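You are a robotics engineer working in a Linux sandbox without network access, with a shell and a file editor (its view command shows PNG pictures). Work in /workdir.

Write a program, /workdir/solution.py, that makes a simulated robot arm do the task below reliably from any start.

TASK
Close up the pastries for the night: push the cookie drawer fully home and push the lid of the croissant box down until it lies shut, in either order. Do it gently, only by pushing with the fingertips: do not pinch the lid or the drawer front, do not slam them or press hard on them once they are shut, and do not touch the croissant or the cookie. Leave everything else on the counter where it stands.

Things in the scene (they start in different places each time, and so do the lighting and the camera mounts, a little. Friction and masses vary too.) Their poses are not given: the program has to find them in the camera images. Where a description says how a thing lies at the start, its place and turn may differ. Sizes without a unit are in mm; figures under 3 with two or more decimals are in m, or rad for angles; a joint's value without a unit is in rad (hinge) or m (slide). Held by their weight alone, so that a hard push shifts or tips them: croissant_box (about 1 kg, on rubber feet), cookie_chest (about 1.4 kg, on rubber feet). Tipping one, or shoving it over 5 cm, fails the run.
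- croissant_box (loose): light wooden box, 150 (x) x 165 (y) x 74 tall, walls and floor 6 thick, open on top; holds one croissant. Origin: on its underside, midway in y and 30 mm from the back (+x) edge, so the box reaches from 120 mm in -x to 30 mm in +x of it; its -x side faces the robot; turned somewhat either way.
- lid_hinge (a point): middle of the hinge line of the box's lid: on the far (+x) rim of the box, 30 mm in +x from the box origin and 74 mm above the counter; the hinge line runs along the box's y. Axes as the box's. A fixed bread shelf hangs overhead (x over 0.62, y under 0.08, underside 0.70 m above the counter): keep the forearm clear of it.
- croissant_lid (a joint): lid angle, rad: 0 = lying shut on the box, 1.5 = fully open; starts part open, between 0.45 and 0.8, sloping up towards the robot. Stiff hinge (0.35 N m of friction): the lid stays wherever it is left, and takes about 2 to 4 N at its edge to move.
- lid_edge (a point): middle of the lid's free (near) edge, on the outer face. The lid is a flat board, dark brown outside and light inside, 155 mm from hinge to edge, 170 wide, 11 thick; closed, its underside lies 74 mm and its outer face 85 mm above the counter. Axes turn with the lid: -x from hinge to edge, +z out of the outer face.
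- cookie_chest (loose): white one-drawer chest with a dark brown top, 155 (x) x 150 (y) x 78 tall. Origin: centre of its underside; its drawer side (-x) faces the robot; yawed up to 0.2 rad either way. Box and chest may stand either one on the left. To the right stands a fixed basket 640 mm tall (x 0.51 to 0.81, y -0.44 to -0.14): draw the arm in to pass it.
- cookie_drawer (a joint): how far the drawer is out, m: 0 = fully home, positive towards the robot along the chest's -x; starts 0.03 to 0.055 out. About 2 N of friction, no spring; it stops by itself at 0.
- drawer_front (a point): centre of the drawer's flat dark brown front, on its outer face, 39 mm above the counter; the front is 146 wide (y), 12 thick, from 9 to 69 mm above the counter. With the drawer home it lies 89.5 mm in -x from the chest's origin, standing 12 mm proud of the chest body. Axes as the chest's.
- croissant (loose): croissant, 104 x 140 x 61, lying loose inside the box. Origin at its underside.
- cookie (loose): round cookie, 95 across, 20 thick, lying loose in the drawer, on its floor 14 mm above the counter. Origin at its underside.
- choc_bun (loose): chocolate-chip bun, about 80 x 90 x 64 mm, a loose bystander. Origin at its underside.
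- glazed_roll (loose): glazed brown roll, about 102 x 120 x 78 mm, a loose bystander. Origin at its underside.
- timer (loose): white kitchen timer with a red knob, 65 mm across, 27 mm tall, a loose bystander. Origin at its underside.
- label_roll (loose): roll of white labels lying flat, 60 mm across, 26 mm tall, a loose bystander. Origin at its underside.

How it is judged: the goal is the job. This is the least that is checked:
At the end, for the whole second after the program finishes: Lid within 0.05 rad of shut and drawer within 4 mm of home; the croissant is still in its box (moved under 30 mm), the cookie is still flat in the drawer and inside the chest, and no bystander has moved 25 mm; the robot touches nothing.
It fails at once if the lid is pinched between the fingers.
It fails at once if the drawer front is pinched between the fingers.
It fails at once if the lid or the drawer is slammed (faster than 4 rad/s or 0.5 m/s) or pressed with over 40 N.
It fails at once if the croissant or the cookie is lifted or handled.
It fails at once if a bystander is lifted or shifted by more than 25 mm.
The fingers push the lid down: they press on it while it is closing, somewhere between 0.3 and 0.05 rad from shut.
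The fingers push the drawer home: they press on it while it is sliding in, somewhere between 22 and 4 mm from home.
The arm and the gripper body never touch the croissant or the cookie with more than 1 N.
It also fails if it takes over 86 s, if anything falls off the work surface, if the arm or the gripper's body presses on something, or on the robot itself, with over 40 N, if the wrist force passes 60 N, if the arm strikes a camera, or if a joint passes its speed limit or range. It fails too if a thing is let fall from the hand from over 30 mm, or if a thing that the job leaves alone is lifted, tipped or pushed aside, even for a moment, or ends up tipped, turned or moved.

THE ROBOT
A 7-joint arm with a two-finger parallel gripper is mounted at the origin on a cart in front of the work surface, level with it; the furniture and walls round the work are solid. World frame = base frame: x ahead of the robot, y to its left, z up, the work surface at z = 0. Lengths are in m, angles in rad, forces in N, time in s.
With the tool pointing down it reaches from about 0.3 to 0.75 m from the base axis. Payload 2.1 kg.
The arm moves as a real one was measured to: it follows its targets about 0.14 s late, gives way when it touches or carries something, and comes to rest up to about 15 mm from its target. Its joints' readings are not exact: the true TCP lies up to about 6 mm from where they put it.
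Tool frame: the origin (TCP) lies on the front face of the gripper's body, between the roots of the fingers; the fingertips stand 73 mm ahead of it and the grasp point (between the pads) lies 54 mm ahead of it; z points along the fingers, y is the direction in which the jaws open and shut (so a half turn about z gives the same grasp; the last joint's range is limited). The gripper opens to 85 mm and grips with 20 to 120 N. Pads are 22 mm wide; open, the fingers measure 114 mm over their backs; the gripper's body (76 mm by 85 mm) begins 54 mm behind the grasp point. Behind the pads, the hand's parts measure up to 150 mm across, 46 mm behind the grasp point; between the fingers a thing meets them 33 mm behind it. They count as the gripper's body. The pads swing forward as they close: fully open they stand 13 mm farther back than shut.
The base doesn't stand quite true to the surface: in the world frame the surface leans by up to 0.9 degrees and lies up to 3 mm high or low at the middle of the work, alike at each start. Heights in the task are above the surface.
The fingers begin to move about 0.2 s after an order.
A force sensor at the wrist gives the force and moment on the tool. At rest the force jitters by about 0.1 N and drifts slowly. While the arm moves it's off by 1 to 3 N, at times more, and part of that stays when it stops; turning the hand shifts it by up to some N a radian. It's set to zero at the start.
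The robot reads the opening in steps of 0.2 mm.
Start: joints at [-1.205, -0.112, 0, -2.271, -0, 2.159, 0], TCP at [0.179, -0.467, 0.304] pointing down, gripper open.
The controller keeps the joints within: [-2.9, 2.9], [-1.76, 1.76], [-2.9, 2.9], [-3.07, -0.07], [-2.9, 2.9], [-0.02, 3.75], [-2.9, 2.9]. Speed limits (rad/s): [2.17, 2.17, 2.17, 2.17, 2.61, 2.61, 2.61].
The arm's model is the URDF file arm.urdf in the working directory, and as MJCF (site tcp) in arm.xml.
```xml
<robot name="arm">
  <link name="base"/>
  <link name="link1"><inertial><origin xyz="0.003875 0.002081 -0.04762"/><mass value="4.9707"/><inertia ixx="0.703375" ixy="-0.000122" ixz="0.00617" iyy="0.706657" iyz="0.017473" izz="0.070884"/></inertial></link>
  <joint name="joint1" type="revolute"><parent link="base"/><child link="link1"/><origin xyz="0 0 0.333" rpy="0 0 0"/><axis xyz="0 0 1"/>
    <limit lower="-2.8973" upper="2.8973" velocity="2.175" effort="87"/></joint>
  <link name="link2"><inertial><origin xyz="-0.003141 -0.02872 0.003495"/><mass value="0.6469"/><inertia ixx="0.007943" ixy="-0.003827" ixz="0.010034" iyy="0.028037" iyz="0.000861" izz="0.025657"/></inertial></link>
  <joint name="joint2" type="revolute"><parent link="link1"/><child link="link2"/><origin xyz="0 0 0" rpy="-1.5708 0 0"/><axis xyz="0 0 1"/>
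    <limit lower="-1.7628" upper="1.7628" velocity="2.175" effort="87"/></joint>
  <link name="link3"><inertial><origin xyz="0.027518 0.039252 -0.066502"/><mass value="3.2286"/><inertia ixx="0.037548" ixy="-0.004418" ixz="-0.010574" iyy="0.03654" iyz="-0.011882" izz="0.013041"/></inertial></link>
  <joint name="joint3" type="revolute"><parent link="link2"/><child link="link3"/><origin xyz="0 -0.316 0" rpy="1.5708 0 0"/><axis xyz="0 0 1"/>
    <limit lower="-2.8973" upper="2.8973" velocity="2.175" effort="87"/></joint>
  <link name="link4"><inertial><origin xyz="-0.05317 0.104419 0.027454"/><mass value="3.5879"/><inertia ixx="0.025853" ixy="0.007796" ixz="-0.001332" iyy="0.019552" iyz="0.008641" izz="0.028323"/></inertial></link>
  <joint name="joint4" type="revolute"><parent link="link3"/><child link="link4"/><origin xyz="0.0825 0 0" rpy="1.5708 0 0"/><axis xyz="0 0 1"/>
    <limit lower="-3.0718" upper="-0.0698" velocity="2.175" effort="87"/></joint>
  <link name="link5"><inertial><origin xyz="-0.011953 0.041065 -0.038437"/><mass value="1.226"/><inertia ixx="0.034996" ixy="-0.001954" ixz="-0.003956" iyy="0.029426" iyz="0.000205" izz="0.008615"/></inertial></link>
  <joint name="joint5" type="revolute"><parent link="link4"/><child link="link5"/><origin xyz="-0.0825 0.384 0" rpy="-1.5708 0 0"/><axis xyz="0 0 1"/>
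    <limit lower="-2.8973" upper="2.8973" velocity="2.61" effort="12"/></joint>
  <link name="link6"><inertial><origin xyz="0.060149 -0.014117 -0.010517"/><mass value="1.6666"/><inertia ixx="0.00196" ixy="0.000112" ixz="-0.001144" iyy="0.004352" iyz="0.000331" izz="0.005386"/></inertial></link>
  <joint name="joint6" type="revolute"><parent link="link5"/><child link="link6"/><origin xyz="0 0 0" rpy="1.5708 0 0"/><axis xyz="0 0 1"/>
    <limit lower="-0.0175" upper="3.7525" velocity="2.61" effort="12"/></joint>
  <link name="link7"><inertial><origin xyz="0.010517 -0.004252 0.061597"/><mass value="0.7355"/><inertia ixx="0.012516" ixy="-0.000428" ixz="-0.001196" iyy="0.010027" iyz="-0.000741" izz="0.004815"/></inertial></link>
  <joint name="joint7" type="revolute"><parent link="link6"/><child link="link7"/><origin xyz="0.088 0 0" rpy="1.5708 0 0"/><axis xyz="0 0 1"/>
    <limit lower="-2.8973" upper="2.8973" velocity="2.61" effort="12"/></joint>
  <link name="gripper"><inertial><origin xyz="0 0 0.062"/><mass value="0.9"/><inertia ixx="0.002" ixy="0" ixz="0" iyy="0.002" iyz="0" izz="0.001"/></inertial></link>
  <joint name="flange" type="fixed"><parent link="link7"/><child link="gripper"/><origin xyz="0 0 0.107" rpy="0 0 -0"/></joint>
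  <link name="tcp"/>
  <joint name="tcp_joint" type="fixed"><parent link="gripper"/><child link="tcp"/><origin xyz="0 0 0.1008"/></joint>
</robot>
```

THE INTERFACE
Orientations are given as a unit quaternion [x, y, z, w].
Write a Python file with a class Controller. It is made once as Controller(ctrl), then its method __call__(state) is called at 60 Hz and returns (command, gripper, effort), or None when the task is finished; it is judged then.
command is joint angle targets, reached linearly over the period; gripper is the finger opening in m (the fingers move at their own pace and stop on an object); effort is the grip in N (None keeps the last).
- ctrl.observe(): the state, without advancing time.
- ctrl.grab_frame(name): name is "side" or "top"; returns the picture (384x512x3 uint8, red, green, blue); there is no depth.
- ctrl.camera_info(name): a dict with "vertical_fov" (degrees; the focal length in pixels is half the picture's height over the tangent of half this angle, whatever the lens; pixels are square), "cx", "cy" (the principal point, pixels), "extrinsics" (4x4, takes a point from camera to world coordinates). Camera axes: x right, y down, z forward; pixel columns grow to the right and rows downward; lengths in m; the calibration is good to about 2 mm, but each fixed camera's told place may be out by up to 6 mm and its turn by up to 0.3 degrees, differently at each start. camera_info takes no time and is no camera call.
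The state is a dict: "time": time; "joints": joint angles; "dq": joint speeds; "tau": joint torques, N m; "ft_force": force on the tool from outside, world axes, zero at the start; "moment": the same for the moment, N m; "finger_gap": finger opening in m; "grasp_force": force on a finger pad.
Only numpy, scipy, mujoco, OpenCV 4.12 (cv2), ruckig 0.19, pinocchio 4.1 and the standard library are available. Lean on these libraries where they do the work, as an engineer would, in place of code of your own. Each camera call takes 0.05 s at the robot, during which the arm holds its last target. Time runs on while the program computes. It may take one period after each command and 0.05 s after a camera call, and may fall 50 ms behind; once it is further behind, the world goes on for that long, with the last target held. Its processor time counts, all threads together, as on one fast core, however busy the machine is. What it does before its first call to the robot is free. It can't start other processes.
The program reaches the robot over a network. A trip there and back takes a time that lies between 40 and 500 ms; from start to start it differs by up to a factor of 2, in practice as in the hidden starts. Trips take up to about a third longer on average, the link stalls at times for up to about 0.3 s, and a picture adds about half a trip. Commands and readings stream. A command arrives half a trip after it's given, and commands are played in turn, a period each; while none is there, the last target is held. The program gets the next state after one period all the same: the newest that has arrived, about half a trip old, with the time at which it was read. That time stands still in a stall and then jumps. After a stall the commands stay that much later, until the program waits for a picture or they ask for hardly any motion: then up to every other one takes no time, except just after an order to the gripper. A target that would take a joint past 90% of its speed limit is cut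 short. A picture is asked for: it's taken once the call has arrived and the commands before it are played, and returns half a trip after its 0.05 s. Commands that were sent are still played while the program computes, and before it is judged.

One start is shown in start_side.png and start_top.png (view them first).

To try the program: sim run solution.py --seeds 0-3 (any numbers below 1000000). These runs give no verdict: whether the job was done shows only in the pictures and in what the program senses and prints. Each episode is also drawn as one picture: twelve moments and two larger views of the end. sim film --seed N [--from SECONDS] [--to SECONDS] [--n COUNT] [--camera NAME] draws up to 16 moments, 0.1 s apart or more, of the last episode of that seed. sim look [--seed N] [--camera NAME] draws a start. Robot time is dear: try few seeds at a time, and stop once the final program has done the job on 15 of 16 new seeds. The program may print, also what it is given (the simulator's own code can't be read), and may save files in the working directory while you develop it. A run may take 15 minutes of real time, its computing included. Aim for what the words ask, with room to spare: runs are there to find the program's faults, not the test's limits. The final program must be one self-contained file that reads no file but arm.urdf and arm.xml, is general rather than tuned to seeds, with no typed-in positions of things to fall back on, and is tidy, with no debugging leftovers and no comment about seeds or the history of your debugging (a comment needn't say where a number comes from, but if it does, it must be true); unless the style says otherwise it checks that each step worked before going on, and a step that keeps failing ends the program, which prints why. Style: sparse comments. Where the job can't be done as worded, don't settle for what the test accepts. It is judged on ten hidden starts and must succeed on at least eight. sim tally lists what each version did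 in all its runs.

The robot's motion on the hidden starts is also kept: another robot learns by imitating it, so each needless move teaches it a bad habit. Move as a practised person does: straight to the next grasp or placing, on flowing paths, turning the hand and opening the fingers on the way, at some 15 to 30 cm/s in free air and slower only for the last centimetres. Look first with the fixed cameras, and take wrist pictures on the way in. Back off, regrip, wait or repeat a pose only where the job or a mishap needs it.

View /workdir/start_side.png

View /workdir/start_top.png

```bash
cd /workdir; ls -la; cat arm.xml; sim --help; nproc; python -V
```

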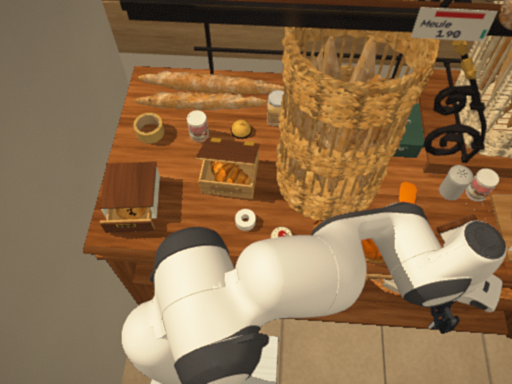

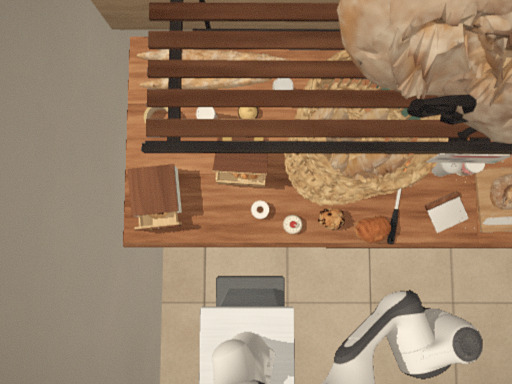

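```text
total 612
drwxr-xr-x  3 agent agent   4096 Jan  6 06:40 .
drwxr-xr-x 23 root  root    4096 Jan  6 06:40 ..
-rw-r--r--  1 agent agent   3563 Jan  1  1970 arm.urdf
-rw-r--r--  1 agent agent   2528 Jan  1  1970 arm.xml
drwxr-xr-x  2 agent agent   4096 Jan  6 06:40 pics
-rw-r--r--  1 agent agent 285702 Jan  1  1970 start_side.png
-rw-r--r--  1 agent agent 317186 Jan  1  1970 start_top.png
<mujoco model="arm">
  <compiler angle="radian" eulerseq="XYZ"/>
  <worldbody>
    <body name="link1" pos="0 0 0.333" euler="0 0 0">
      <joint name="joint1" axis="0 0 1" range="-2.8973 2.8973" armature="0.258"/>
      <inertial pos="0.003875 0.002081 -0.04762" mass="4.9707" fullinertia="0.703375 0.706657 0.070884 -0.000122 0.00617 0.017473"/>
      <body name="link2" pos="0 0 0" euler="-1.5708 0 0">
        <joint name="joint2" axis="0 0 1" range="-1.7628 1.7628" armature="0.307"/>
        <inertial pos="-0.003141 -0.02872 0.003495" mass="0.6469" fullinertia="0.007943 0.028037 0.025657 -0.003827 0.010034 0.000861"/>
        <body name="link3" pos="0 -0.316 0" euler="1.5708 0 0">
          <joint name="joint3" axis="0 0 1" range="-2.8973 2.8973" armature="0.185"/>
          <inertial pos="0.027518 0.039252 -0.066502" mass="3.2286" fullinertia="0.037548 0.03654 0.013041 -0.004418 -0.010574 -0.011882"/>
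          <body name="link4" pos="0.0825 0 0" euler="1.5708 0 0">
            <joint name="joint4" axis="0 0 1" range="-3.0718 -0.0698" armature="0.19"/>
            <inertial pos="-0.05317 0.104419 0.027454" mass="3.5879" fullinertia="0.025853 0.019552 0.028323 0.007796 -0.001332 0.008641"/>
            <body name="link5" pos="-0.0825 0.384 0" euler="-1.5708 0 0">
              <joint name="joint5" axis="0 0 1" range="-2.8973 2.8973" armature="0.03"/>
              <inertial pos="-0.011953 0.041065 -0.038437" mass="1.226" fullinertia="0.034996 0.029426 0.008615 -0.001954 -0.003956 0.000205"/>
              <body name="link6" pos="0 0 0" euler="1.5708 0 0">
                <joint name="joint6" axis="0 0 1" range="-0.0175 3.7525" armature="0.056"/>
                <inertial pos="0.060149 -0.014117 -0.010517" mass="1.6666" fullinertia="0.00196 0.004352 0.005386 0.000112 -0.001144 0.000331"/>
                <body name="link7" pos="0.088 0 0" euler="1.5708 0 0">
                  <joint name="joint7" axis="0 0 1" range="-2.8973 2.8973" armature="0.037"/>
                  <inertial pos="0.010517 -0.004252 0.061597" mass="0.7355" fullinertia="0.012516 0.010027 0.004815 -0.000428 -0.001196 -0.000741"/>
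                  <body name="gripper" pos="0 0 0.107" euler="0 0 -0">
                    <inertial pos="0 0 0.062" mass="0.9" diaginertia="0.002 0.002 0.001"/>
                    <site name="tcp" pos="0 0 0.1008"/>
                  </body>
                </body>
              </body>
            </body>
          </body>
        </body>
      </body>
    </body>
  </worldbody>
</mujoco>usage: sim [-h] {run,look,film,tally} ...

positional arguments:
  {run,look,film,tally}

options:
  -h, --help            show this help message and exit
4
Python 3.13.15
```

```bash
cd /workdir; sim run --help; sim look --help; sim film --help; ls pics; sim tally; sim look --seed 1; ls pics; python -c "import matplotlib, PIL"
```

```text
usage: sim run [-h] [--seeds SEEDS] [--film] program

positional arguments:
  program

options:
  -h, --help     show this help message and exit
  --seeds SEEDS
  --film
usage: sim look [-h] [--seed SEED] [--camera CAMERA]

options:
  -h, --help       show this help message and exit
  --seed SEED
  --camera CAMERA
usage: sim film [-h] [--seed SEED] [--from START] [--to STOP] [--n N]
                [--camera CAMERA]

options:
  -h, --help       show this help message and exit
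  --seed SEED
  --from START
  --to STOP
  --n N
  --camera CAMERA
no runs yet
picture: /workdir/pics/look_1.png
look_1.png
Traceback (most recent call last):
  File "<string>", line 1, in <module>
    import matplotlib, PIL
ModuleNotFoundError: No module named 'matplotlib'
```

View /workdir/pics/look_1.png

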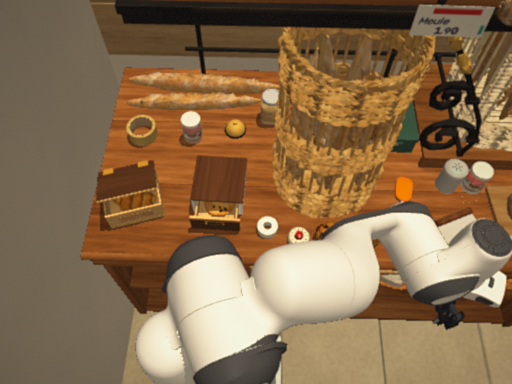

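```bash
cd /workdir; mkdir -p data; cat > cap.py <<'E'
import numpy as np, pickle, time, os
class Controller:
    def __init__(s, ctrl):
        s.c=ctrl
    def __call__(s, st):
        d={}
        for n in ("side","top"):
            d[n]=s.c.grab_frame(n); d[n+"_info"]=s.c.camera_info(n)
        d['state']=st
        h=int(d['side'].astype(np.int64).sum())
        pickle.dump(d,open(f"/workdir/data/cap_{h}.pkl","wb"))
        print(h, st['time'], s.c.observe()['time'])
        print(d['side_info'],d['top_info'],st)
        return None
E
time sim run cap.py --seeds 0-1; ls data pics
```

```text
seed 0: ran (1.93 s)
  peaks (forces smoothed over 0.04 s; joint_speed as a share of its limit): {'wrist_N': 0.04, 'joint_speed': 0.0}
  printed:
    60477409 0.0 0.5333
    {'vertical_fov': 44.63034253470527, 'cx': 250.40657663115934, 'cy': 187.59710366465728, 'extrinsics': array([[ 0.04261045, -0.84601261,  0.53145745, -0.16863652],
           [-0.99898322, -0.02823692,  0.03514549, -0.10415255],
           [-0.01472681, -0.53241464, -0.84635558,  1.24758312],
           [ 0.        ,  0.        ,  0.        ,  1.        ]])} {'vertical_fov': 48.33598230242908, 'cx': 258.312802581748, 'cy': 186.07609724144, 'extrinsics': array([[ 2.66124026e-03, -9.93933045e-01,  1.09954626e-01,
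             4.04833453e-01],
           [-9.99996132e-01, -2.55624935e-03,  1.09580895e-03,
            -3.04359620e-02],
           [-8.08089287e-04, -1.09957117e-01, -9.93936004e-01,
             1.46734645e+00],
           [ 0.00000000e+00,  0.00000000e+00,  0.00000000e+00,
             1.00000000e+00]])} {'time': 0.0, 'joints': array([-1.20500308e+00, -1.10662646e-01,  5.50362651e-05, -2.27055700e+00,
           -1.34848513e-07,  2.15910515e+00,  7.23435612e-06]), 'dq': array([-0.0016571 , -0.00133835, -0.00126741, -0.0003079 ,  0.00090661,
            0.00303278,  0.00041075]), 'tau': array([ -0.2453043 , -26.42129203,  -0.3419635 ,  22.53143801,
             0.57414527,   2.49488301,  -0.05052635]), 'ft_force': array([0., 0., 0.]), 'moment': array([-0.00185138, -0.00119754, -0.00278477]), 'grasp_force': 0.0, 'finger_gap': 0.085338}
seed 1: ran (1.97 s)
  peaks (forces smoothed over 0.04 s; joint_speed as a share of its limit): {'wrist_N': 0.04, 'joint_speed': 0.0}
  printed:
    64042524 0.0 0.5583
    {'vertical_fov': 44.63034253470527, 'cx': 250.40657663115934, 'cy': 187.59710366465728, 'extrinsics': array([[ 0.03471927, -0.85923036,  0.51040941, -0.1512361 ],
           [-0.9993784 , -0.02672472,  0.02299133, -0.09922112],
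           [-0.0061143 , -0.51089038, -0.85962412,  1.27093518],
           [ 0.        ,  0.        ,  0.        ,  1.        ]])} {'vertical_fov': 48.33598230242908, 'cx': 258.312802581748, 'cy': 186.07609724144, 'extrinsics': array([[-0.01929107, -0.99611411,  0.08593331,  0.40464483],
           [-0.99981164,  0.01903652, -0.00378071, -0.04111493],
           [ 0.00213015, -0.08599006, -0.99629372,  1.46283347],
           [ 0.        ,  0.        ,  0.        ,  1.        ]])} {'time': 0.0, 'joints': array([-1.20499846e+00, -1.10658408e-01,  4.85867807e-05, -2.27056160e+00,
            1.17155809e-06,  2.15911738e+00, -1.90660101e-06]), 'dq': array([-0.00141307, -0.00071862,  0.00191633,  0.00113573,  0.00111609,
            0.00176611,  0.00088883]), 'tau': array([ -0.24217106, -26.39797778,  -0.33075548,  22.55919102,
             0.59491331,   2.50383732,  -0.05089139]), 'ft_force': array([0., 0., 0.]), 'moment': array([ 0.00274804, -0.0062874 ,  0.00186019]), 'grasp_force': 0.0, 'finger_gap': 0.085338}
2 run
data:
cap_60477409.pkl
cap_64042524.pkl

pics:
look_1.png

real	0m18.812s
user	0m0.065s
sys	0m0.017s
```

```bash
cd /workdir; sed -i "/side_info'\],d/d" cap.py; sim run cap.py --seeds 2-13 > cap.log; cat cap.log | grep -A0 -E "^    [0-9]+ " ; python - <<'E'
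import re,os
t=open('cap.log').read()
for s,h in re.findall(r'seed (\d+):.*?printed:\s+(\d+)',t,re.S)+[('0','60477409'),('1','64042524')]:
    os.rename(f'data/cap_{h}.pkl',f'data/s{s}.pkl')
E
cat > mont.py <<'E'
import pickle,cv2,numpy as np,sys
seeds=[int(a) for a in sys.argv[2:]]
rows=[]
for s in seeds:
    d=pickle.load(open(f'data/s{s}.pkl','rb'))
    a=d['side'][110:270,70:310]; b=d['top'][110:270,100:340]
    rows.append(cv2.resize(np.hstack([a,b]),None,fx=3.2,fy=3.2,interpolation=cv2.INTER_CUBIC))
cv2.imwrite(sys.argv[1],np.vstack(rows)[...,::-1])
E
python mont.py pics/m0.png 0 1 2; python mont.py pics/m1.png 3 4 5; python mont.py pics/m2.png 6 7 8;python mont.py pics/m3.png 9 10 11
```

View /workdir/pics/m0.png

View /workdir/pics/m1.png

View /workdir/pics/m2.png

View /workdir/pics/m3.png

```text
    57447922 0.0 0.6833
--
    55648169 0.0 0.625
--
    54599573 0.0 0.5417
--
    59957331 0.0 0.8917
--
    56809041 0.0 0.725
--
    59719652 0.0 0.85
--
    63240896 0.0 0.8583
--
    60243975 0.0 0.525
--
    65143425 0.0 0.9083
--
    61274693 0.0 0.5917
--
    59070734 0.0 0.6083
--
    63268650 0.0 0.9333
```

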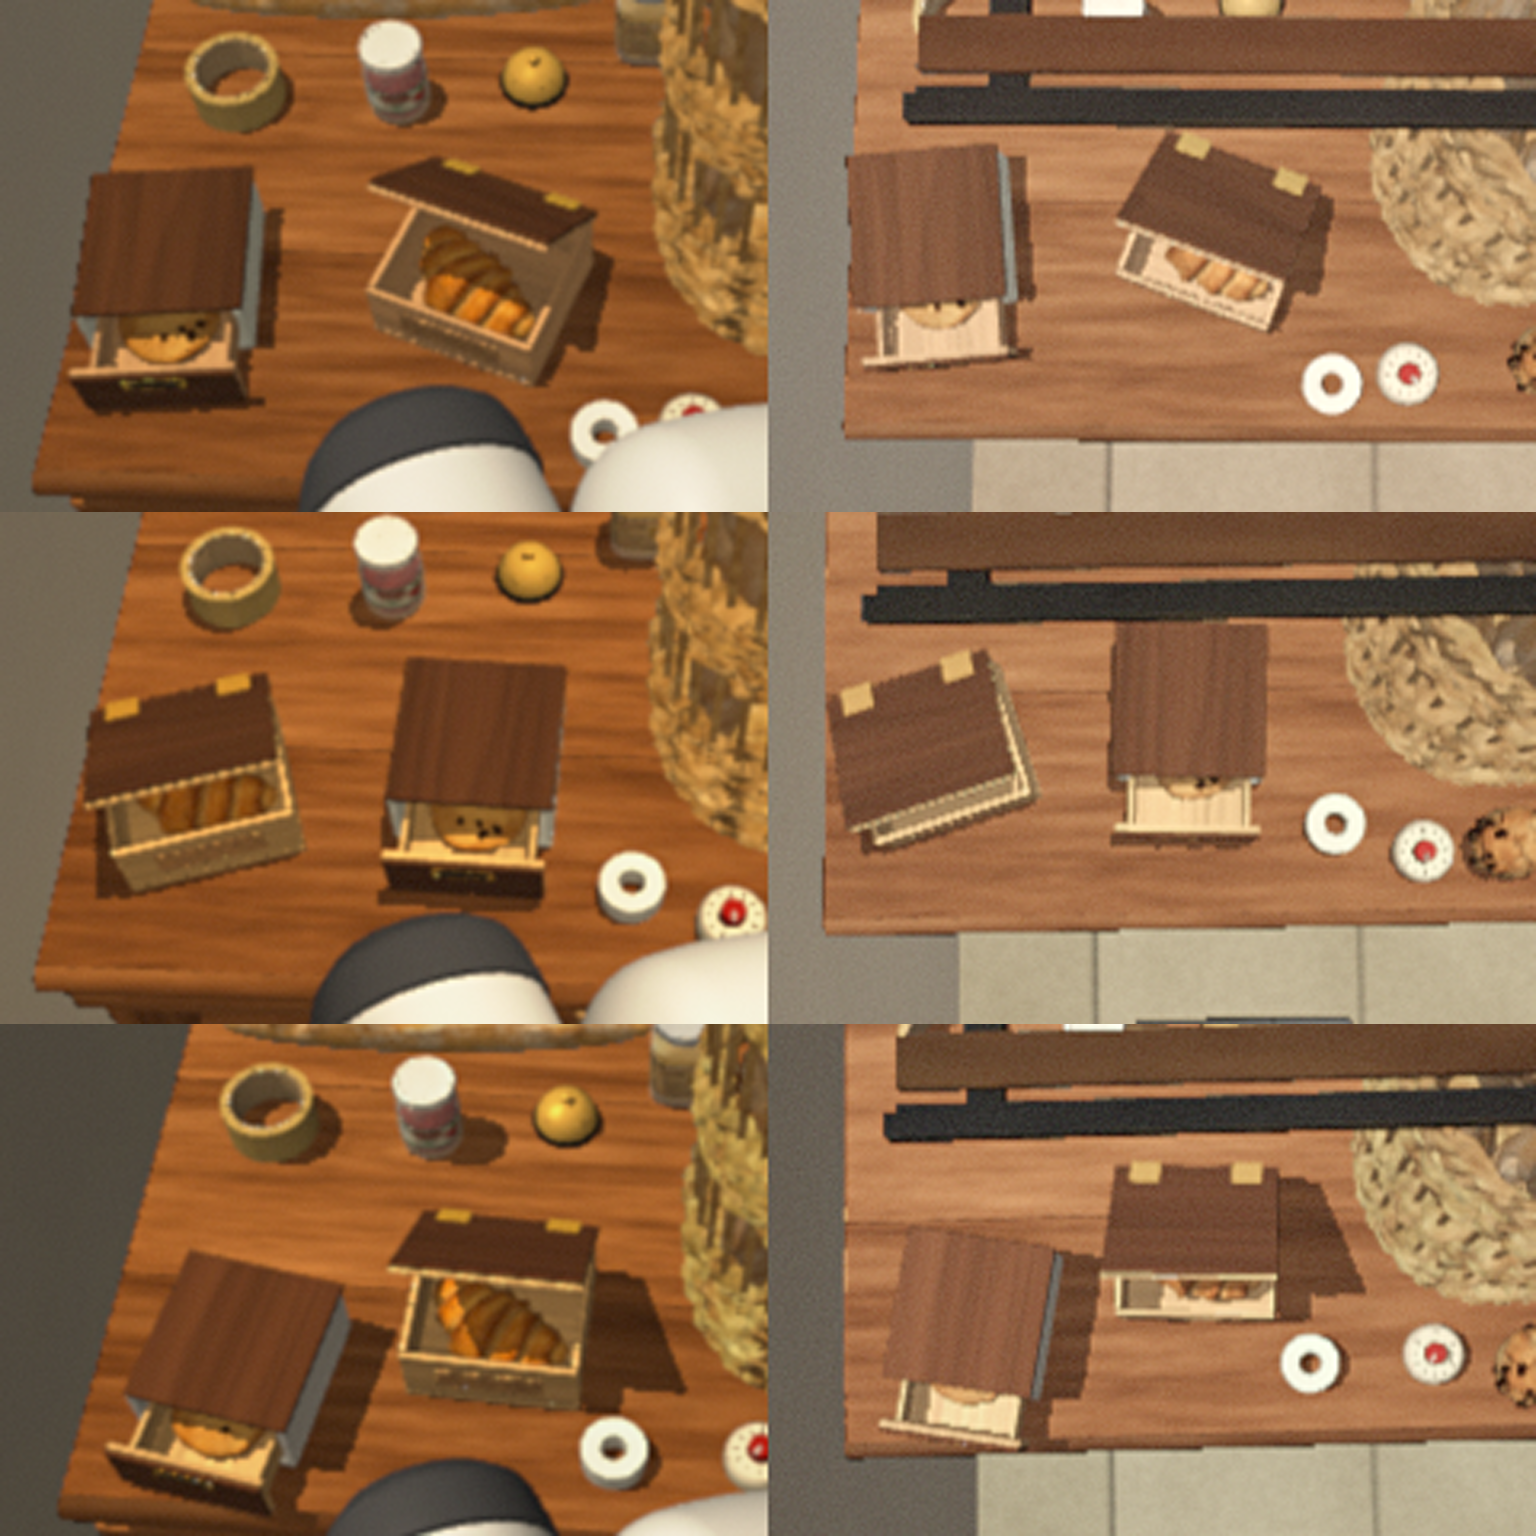

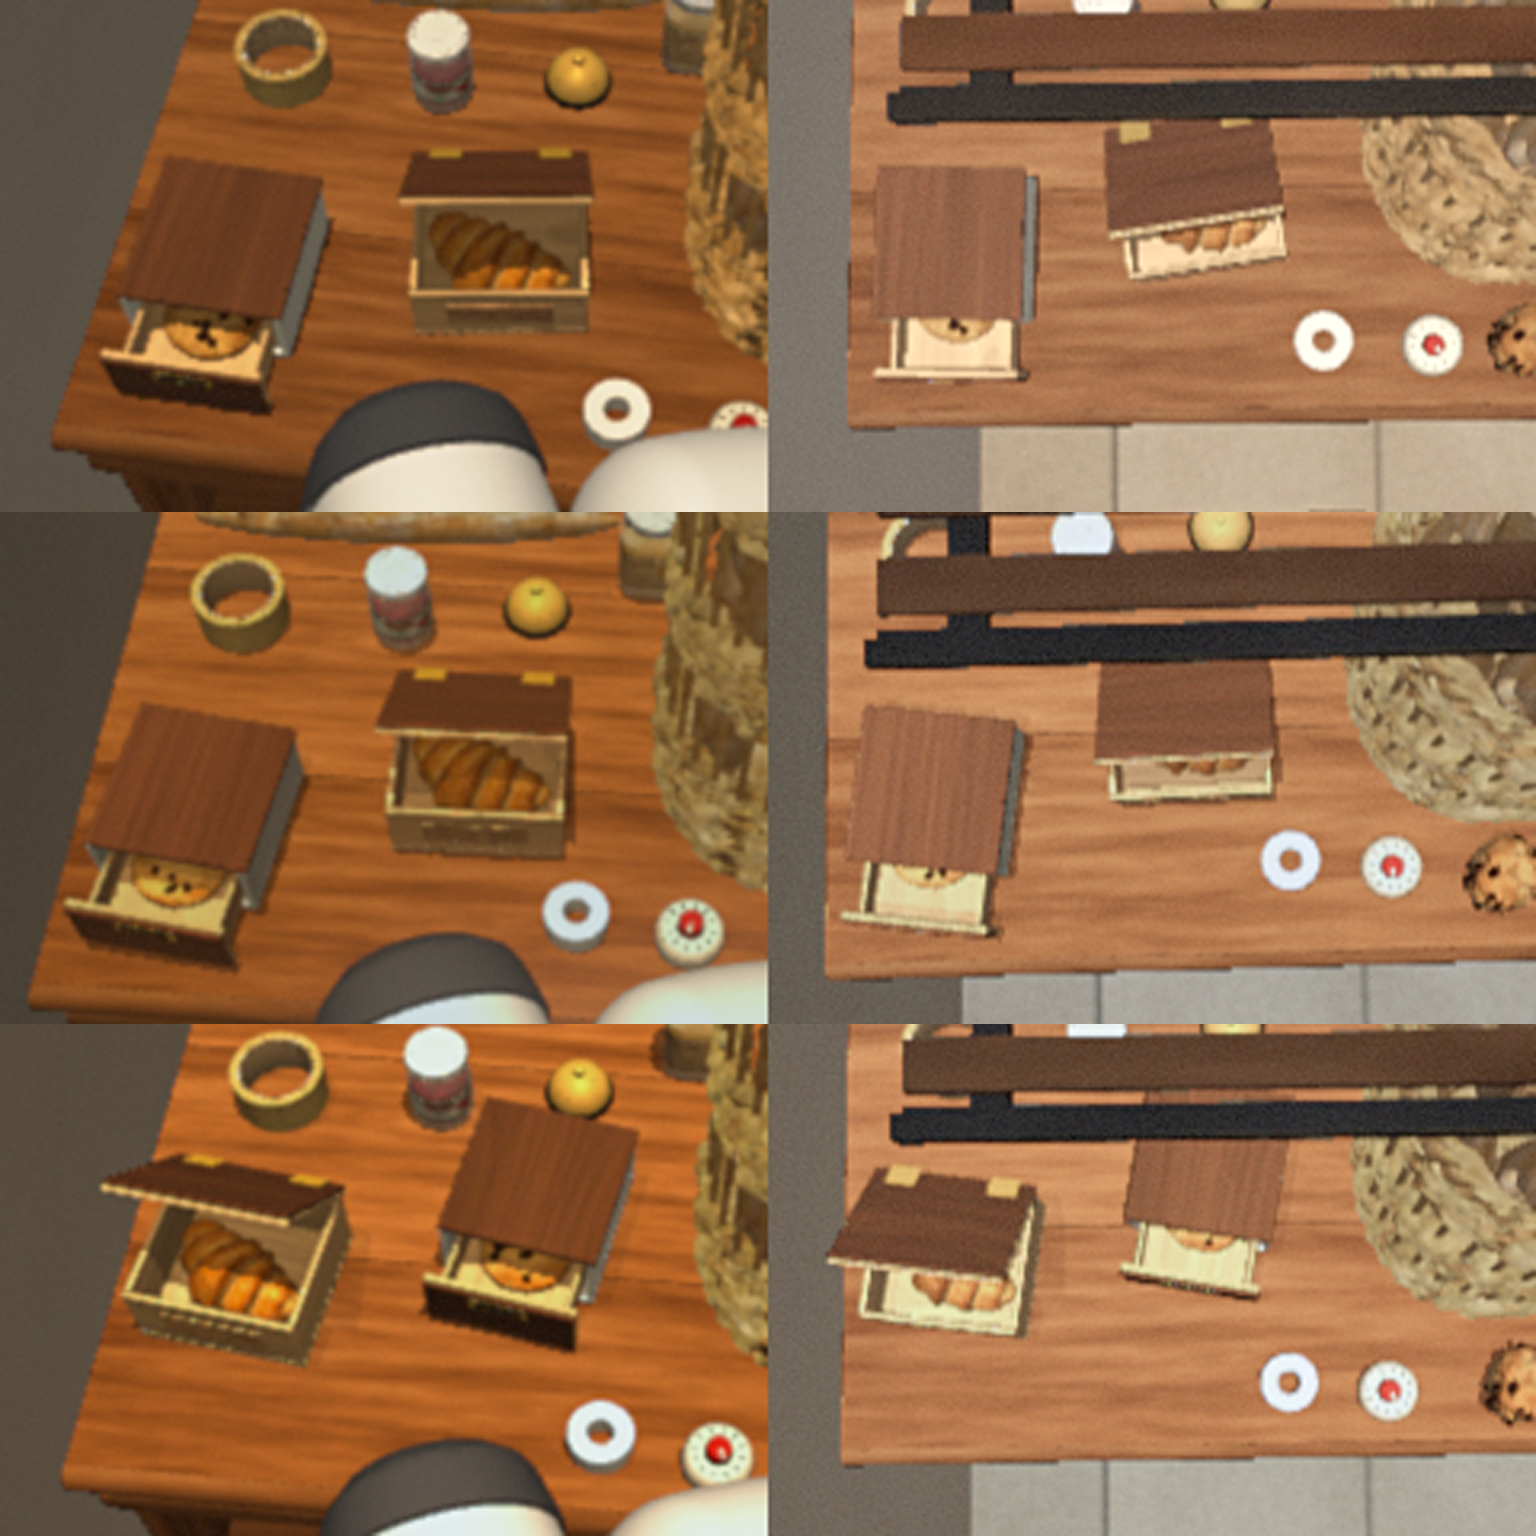

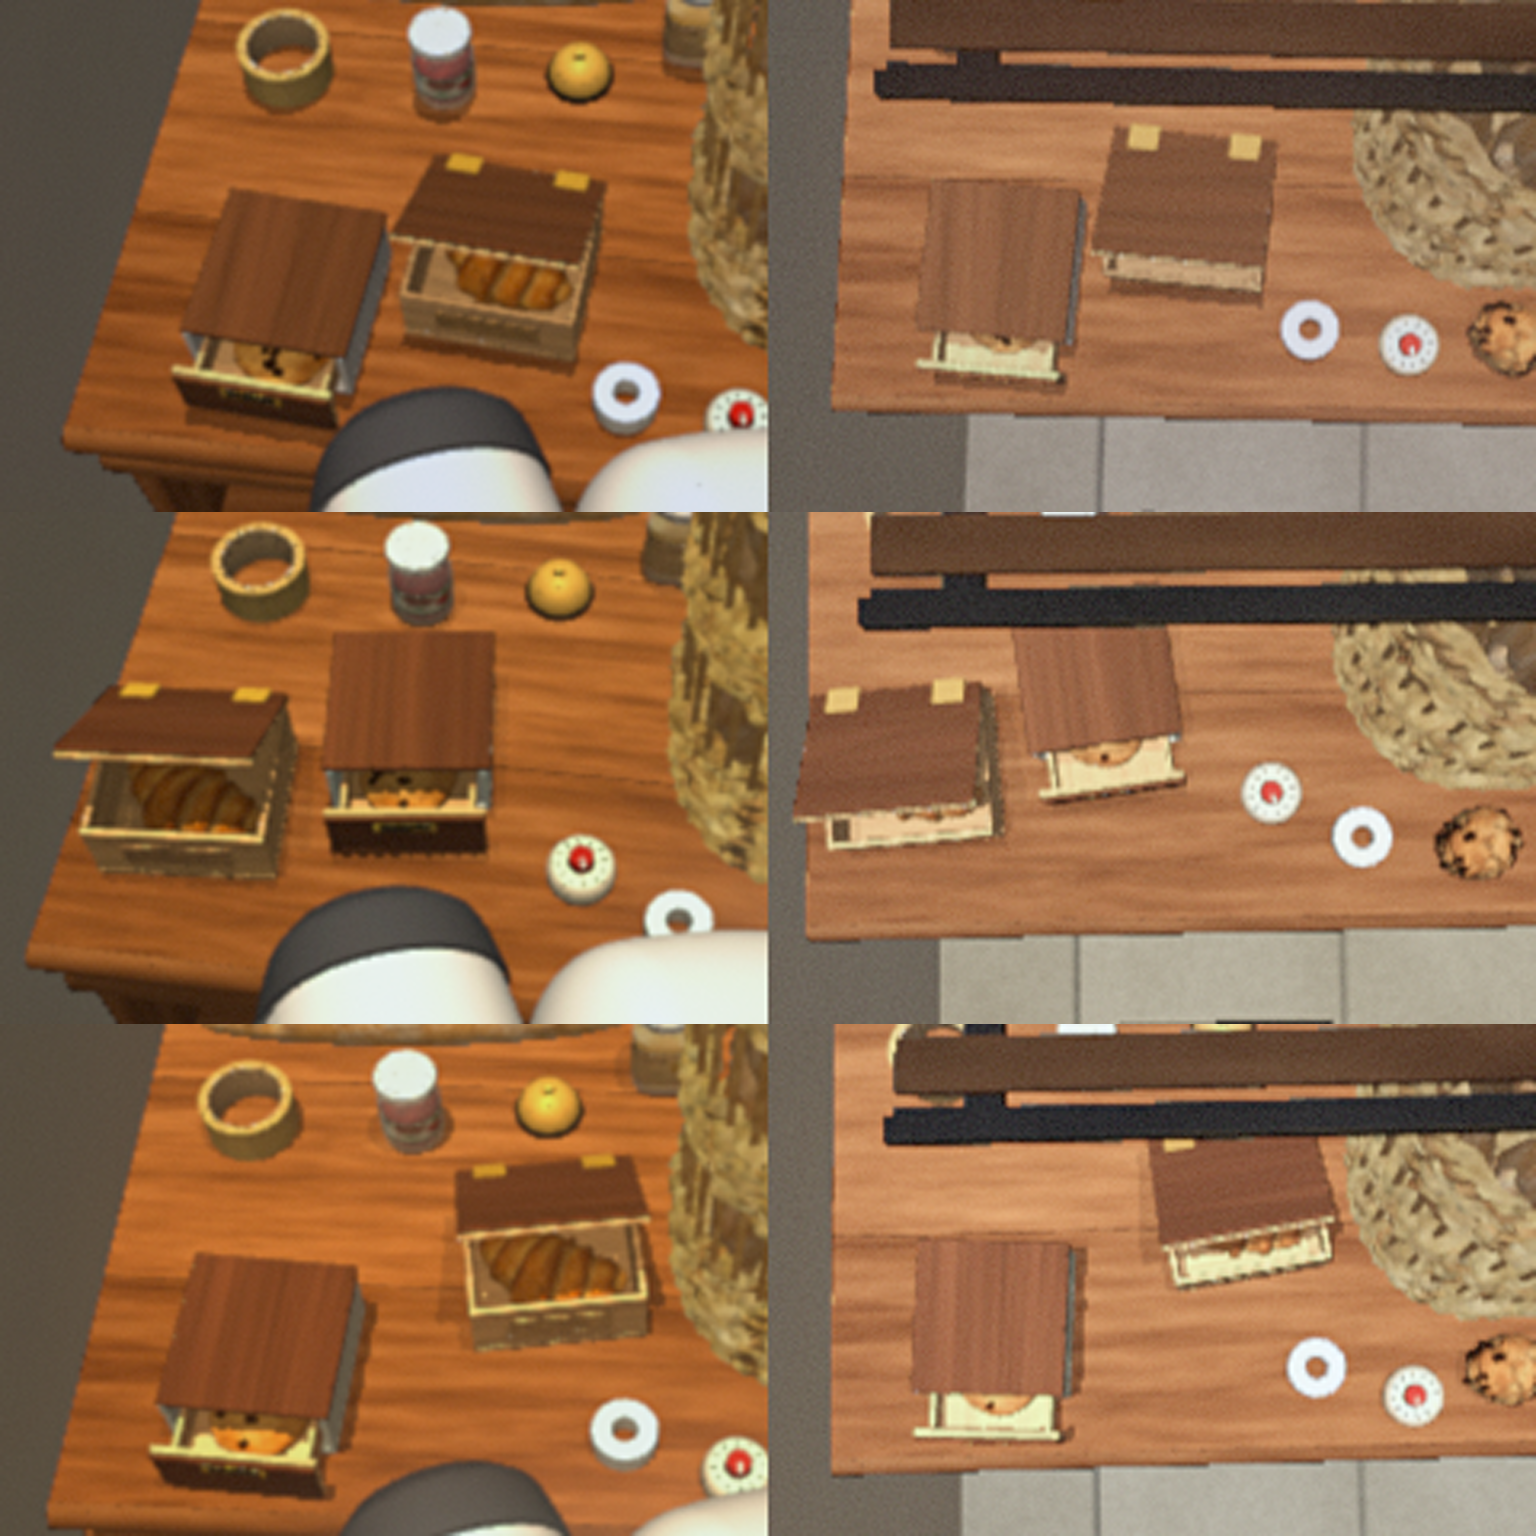

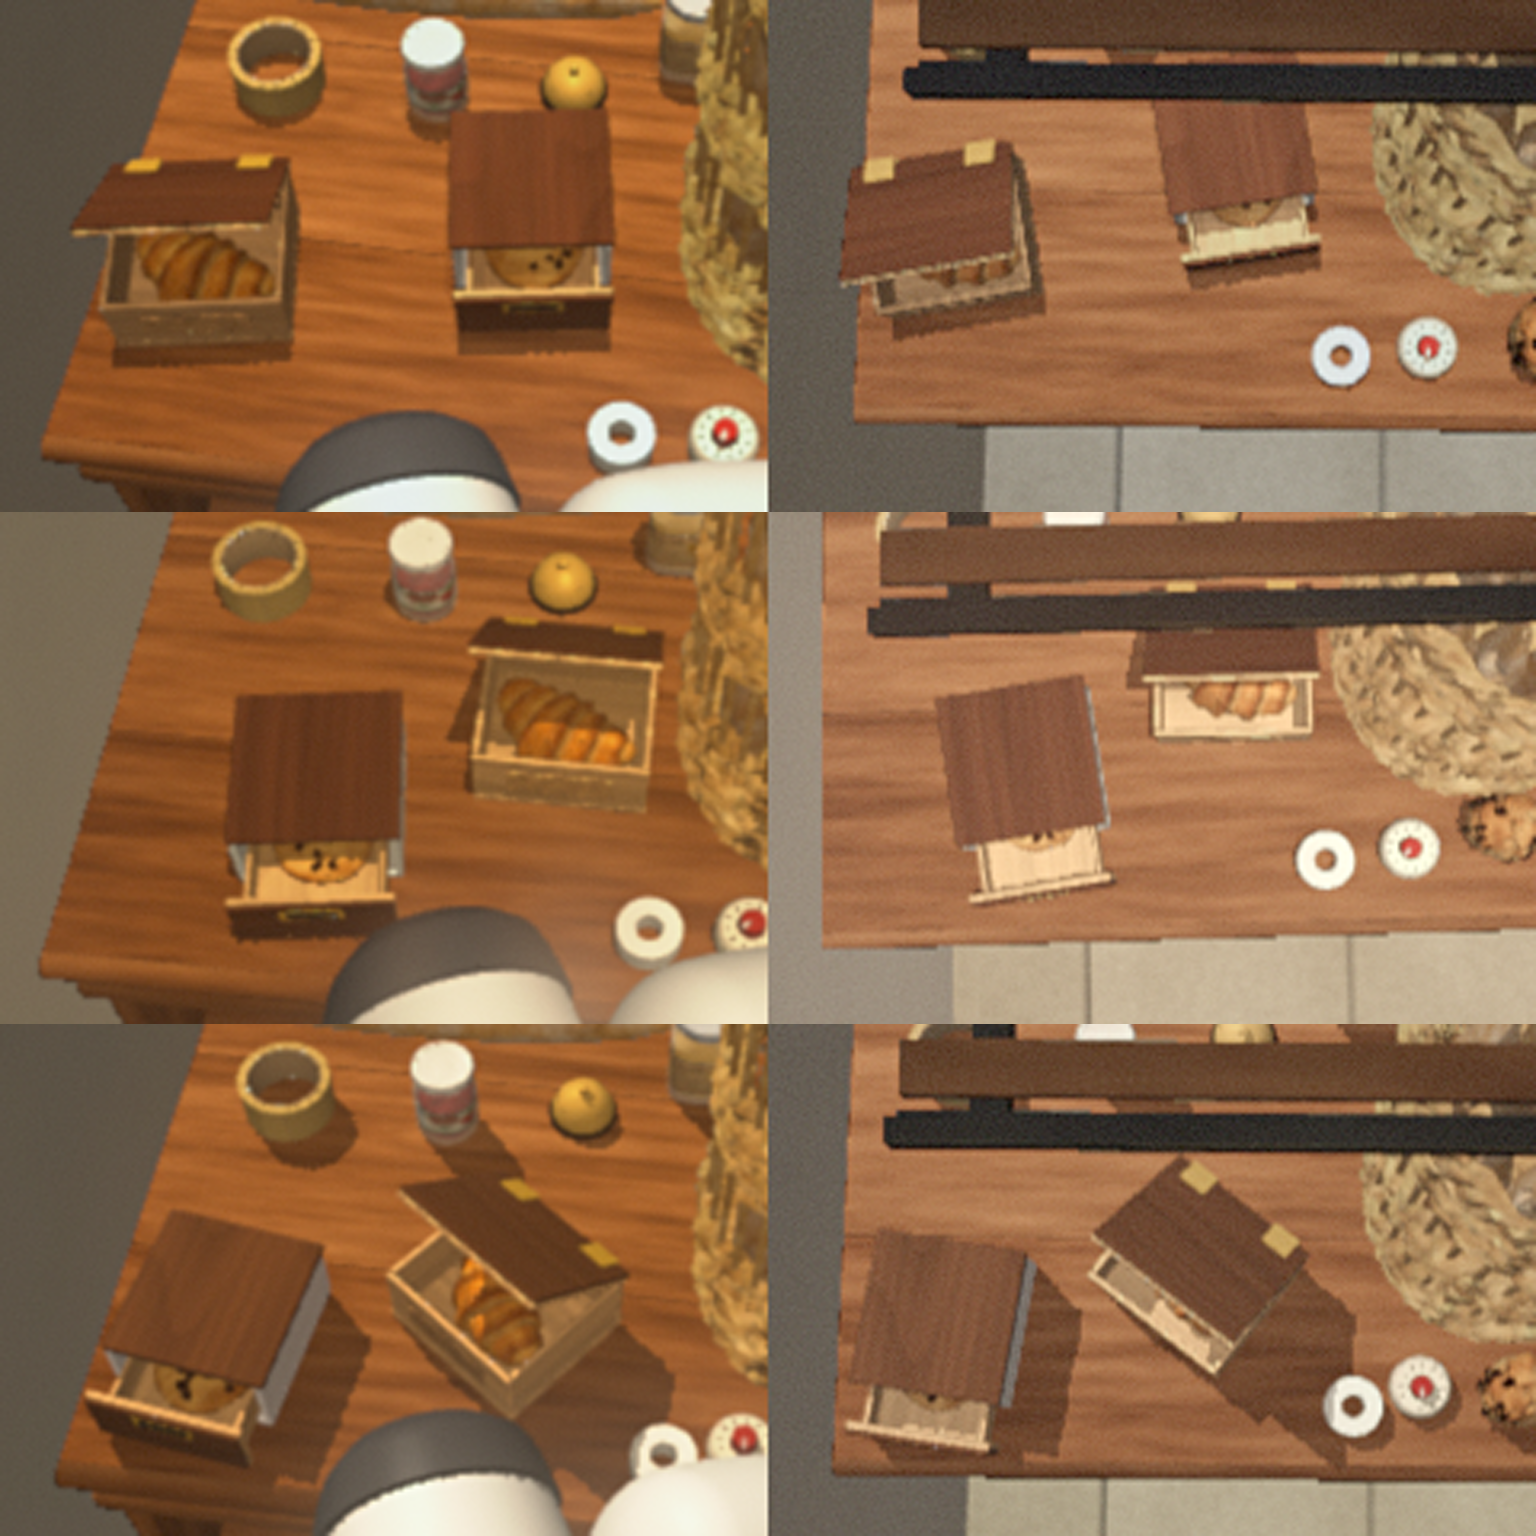

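```bash
cd /workdir; cat > vis.py <<'E'
import cv2
import numpy as np
from scipy import ndimage

cv2.setNumThreads(1)

SHELF_X, SHELF_Z = 0.62, 0.70
HINGE_Z, LID_LENGTH, LID_THICK = 0.074, 0.155, 0.011
FRONT_HOME = 0.0895
DARK, LIGHT = -1, 1


def rot_z(a):
    c, s = np.cos(a), np.sin(a)
    return np.array([[c, -s, 0], [s, c, 0], [0, 0, 1]])


def rot_y(a):
    c, s = np.cos(a), np.sin(a)
    return np.array([[c, 0, s], [0, 1, 0], [-s, 0, c]])


def top_face(x0, x1, y0, y1, z):
    return np.array([[x0, y0, z], [x1, y0, z], [x1, y1, z], [x0, y1, z]])


def front_face(x, half_width, z0, z1):
    w = half_width
    return np.array([[x, -w, z0], [x, -w, z1], [x, w, z1], [x, w, z0]])


def on_lid(points, angle):
    return points @ rot_y(angle).T + [0.03, 0, HINGE_Z]


def box_faces(angle):
    return [(on_lid(top_face(-LID_LENGTH, 0, -0.085, 0.085, LID_THICK), angle), DARK),
            (on_lid(front_face(-LID_LENGTH, 0.085, 0, LID_THICK), angle), LIGHT),
            (top_face(-0.12, -0.114, -0.0825, 0.0825, HINGE_Z), LIGHT),
            (top_face(-0.114, -0.08, -0.0825, -0.0765, HINGE_Z), LIGHT),
            (top_face(-0.114, -0.08, 0.0765, 0.0825, HINGE_Z), LIGHT)]


def chest_faces(out):
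    x = -FRONT_HOME - out
    return [(top_face(-0.0775, 0.0775, -0.075, 0.075, 0.078), DARK),
            (top_face(x, x + 0.012, -0.073, 0.073, 0.069), LIGHT),
            (front_face(x, 0.073, 0.009, 0.069), DARK)]


class View:
    """One picture with its calibration and the feature maps used for fitting."""

    def __init__(self, image, info):
        pose = np.asarray(info["extrinsics"])
        self.rot, self.pos = pose[:3, :3], pose[:3, 3]
        self.focal = image.shape[0] / 2 / np.tan(np.radians(info["vertical_fov"]) / 2)
        self.centre = np.array([info["cx"], info["cy"]])
        tone = np.log(image[..., 1].astype(np.float32) + 12)
        tone = cv2.GaussianBlur(tone, (0, 0), 0.7)
        ridge = cv2.morphologyEx(tone, cv2.MORPH_TOPHAT, np.ones((7, 7), np.uint8))
        self.ridge = cv2.GaussianBlur(np.tanh(ridge / 0.4), (0, 0), 1.0)
        self.tone = tone
        self.gradient = np.dstack([cv2.Sobel(tone, -1, 1, 0), cv2.Sobel(tone, -1, 0, 1)]) / 8

    def project(self, points):
        p = (points - self.pos) @ self.rot
        return self.centre + self.focal * p[..., :2] / p[..., 2:]

    def sees(self, points):
        """False where the line of sight passes the shelf."""
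        if self.pos[0] < 0: return np.ones(points.shape[:-1],bool)
        share = (SHELF_Z - points[..., 2]) / (self.pos[2] - points[..., 2])
        return points[..., 0] + share * (self.pos[0] - points[..., 0]) < SHELF_X - 0.02


def sample(image, pixels):
    return cv2.remap(image, pixels.astype(np.float32), None, cv2.INTER_LINEAR)
E
cat > t0.py <<'E'
from vis import *
import pickle
rows=[]
for s in (0,9,10,5):
    d=pickle.load(open(f'data/s{s}.pkl','rb'))
    r=[]
    for n in ('side','top'):
        v=View(d[n],d[n+'_info'])
        X,Y=np.meshgrid(np.arange(.8,.3,-.001),np.arange(.5,-.2,-.001),indexing='ij')
        P=np.dstack([X,Y,0*X+.074])
        im=sample(d[n],v.project(P)).copy()
        m=v.sees(P); im[~m]=im[~m]//2+[0,0,100]
        im[::100]=255; im[:,::100]=255
        r.append(im)
    rows.append(np.hstack(r))
cv2.imwrite('pics/t.png',np.vstack(rows)[...,::-1])
E
python t0.py
```

View /workdir/pics/t.png

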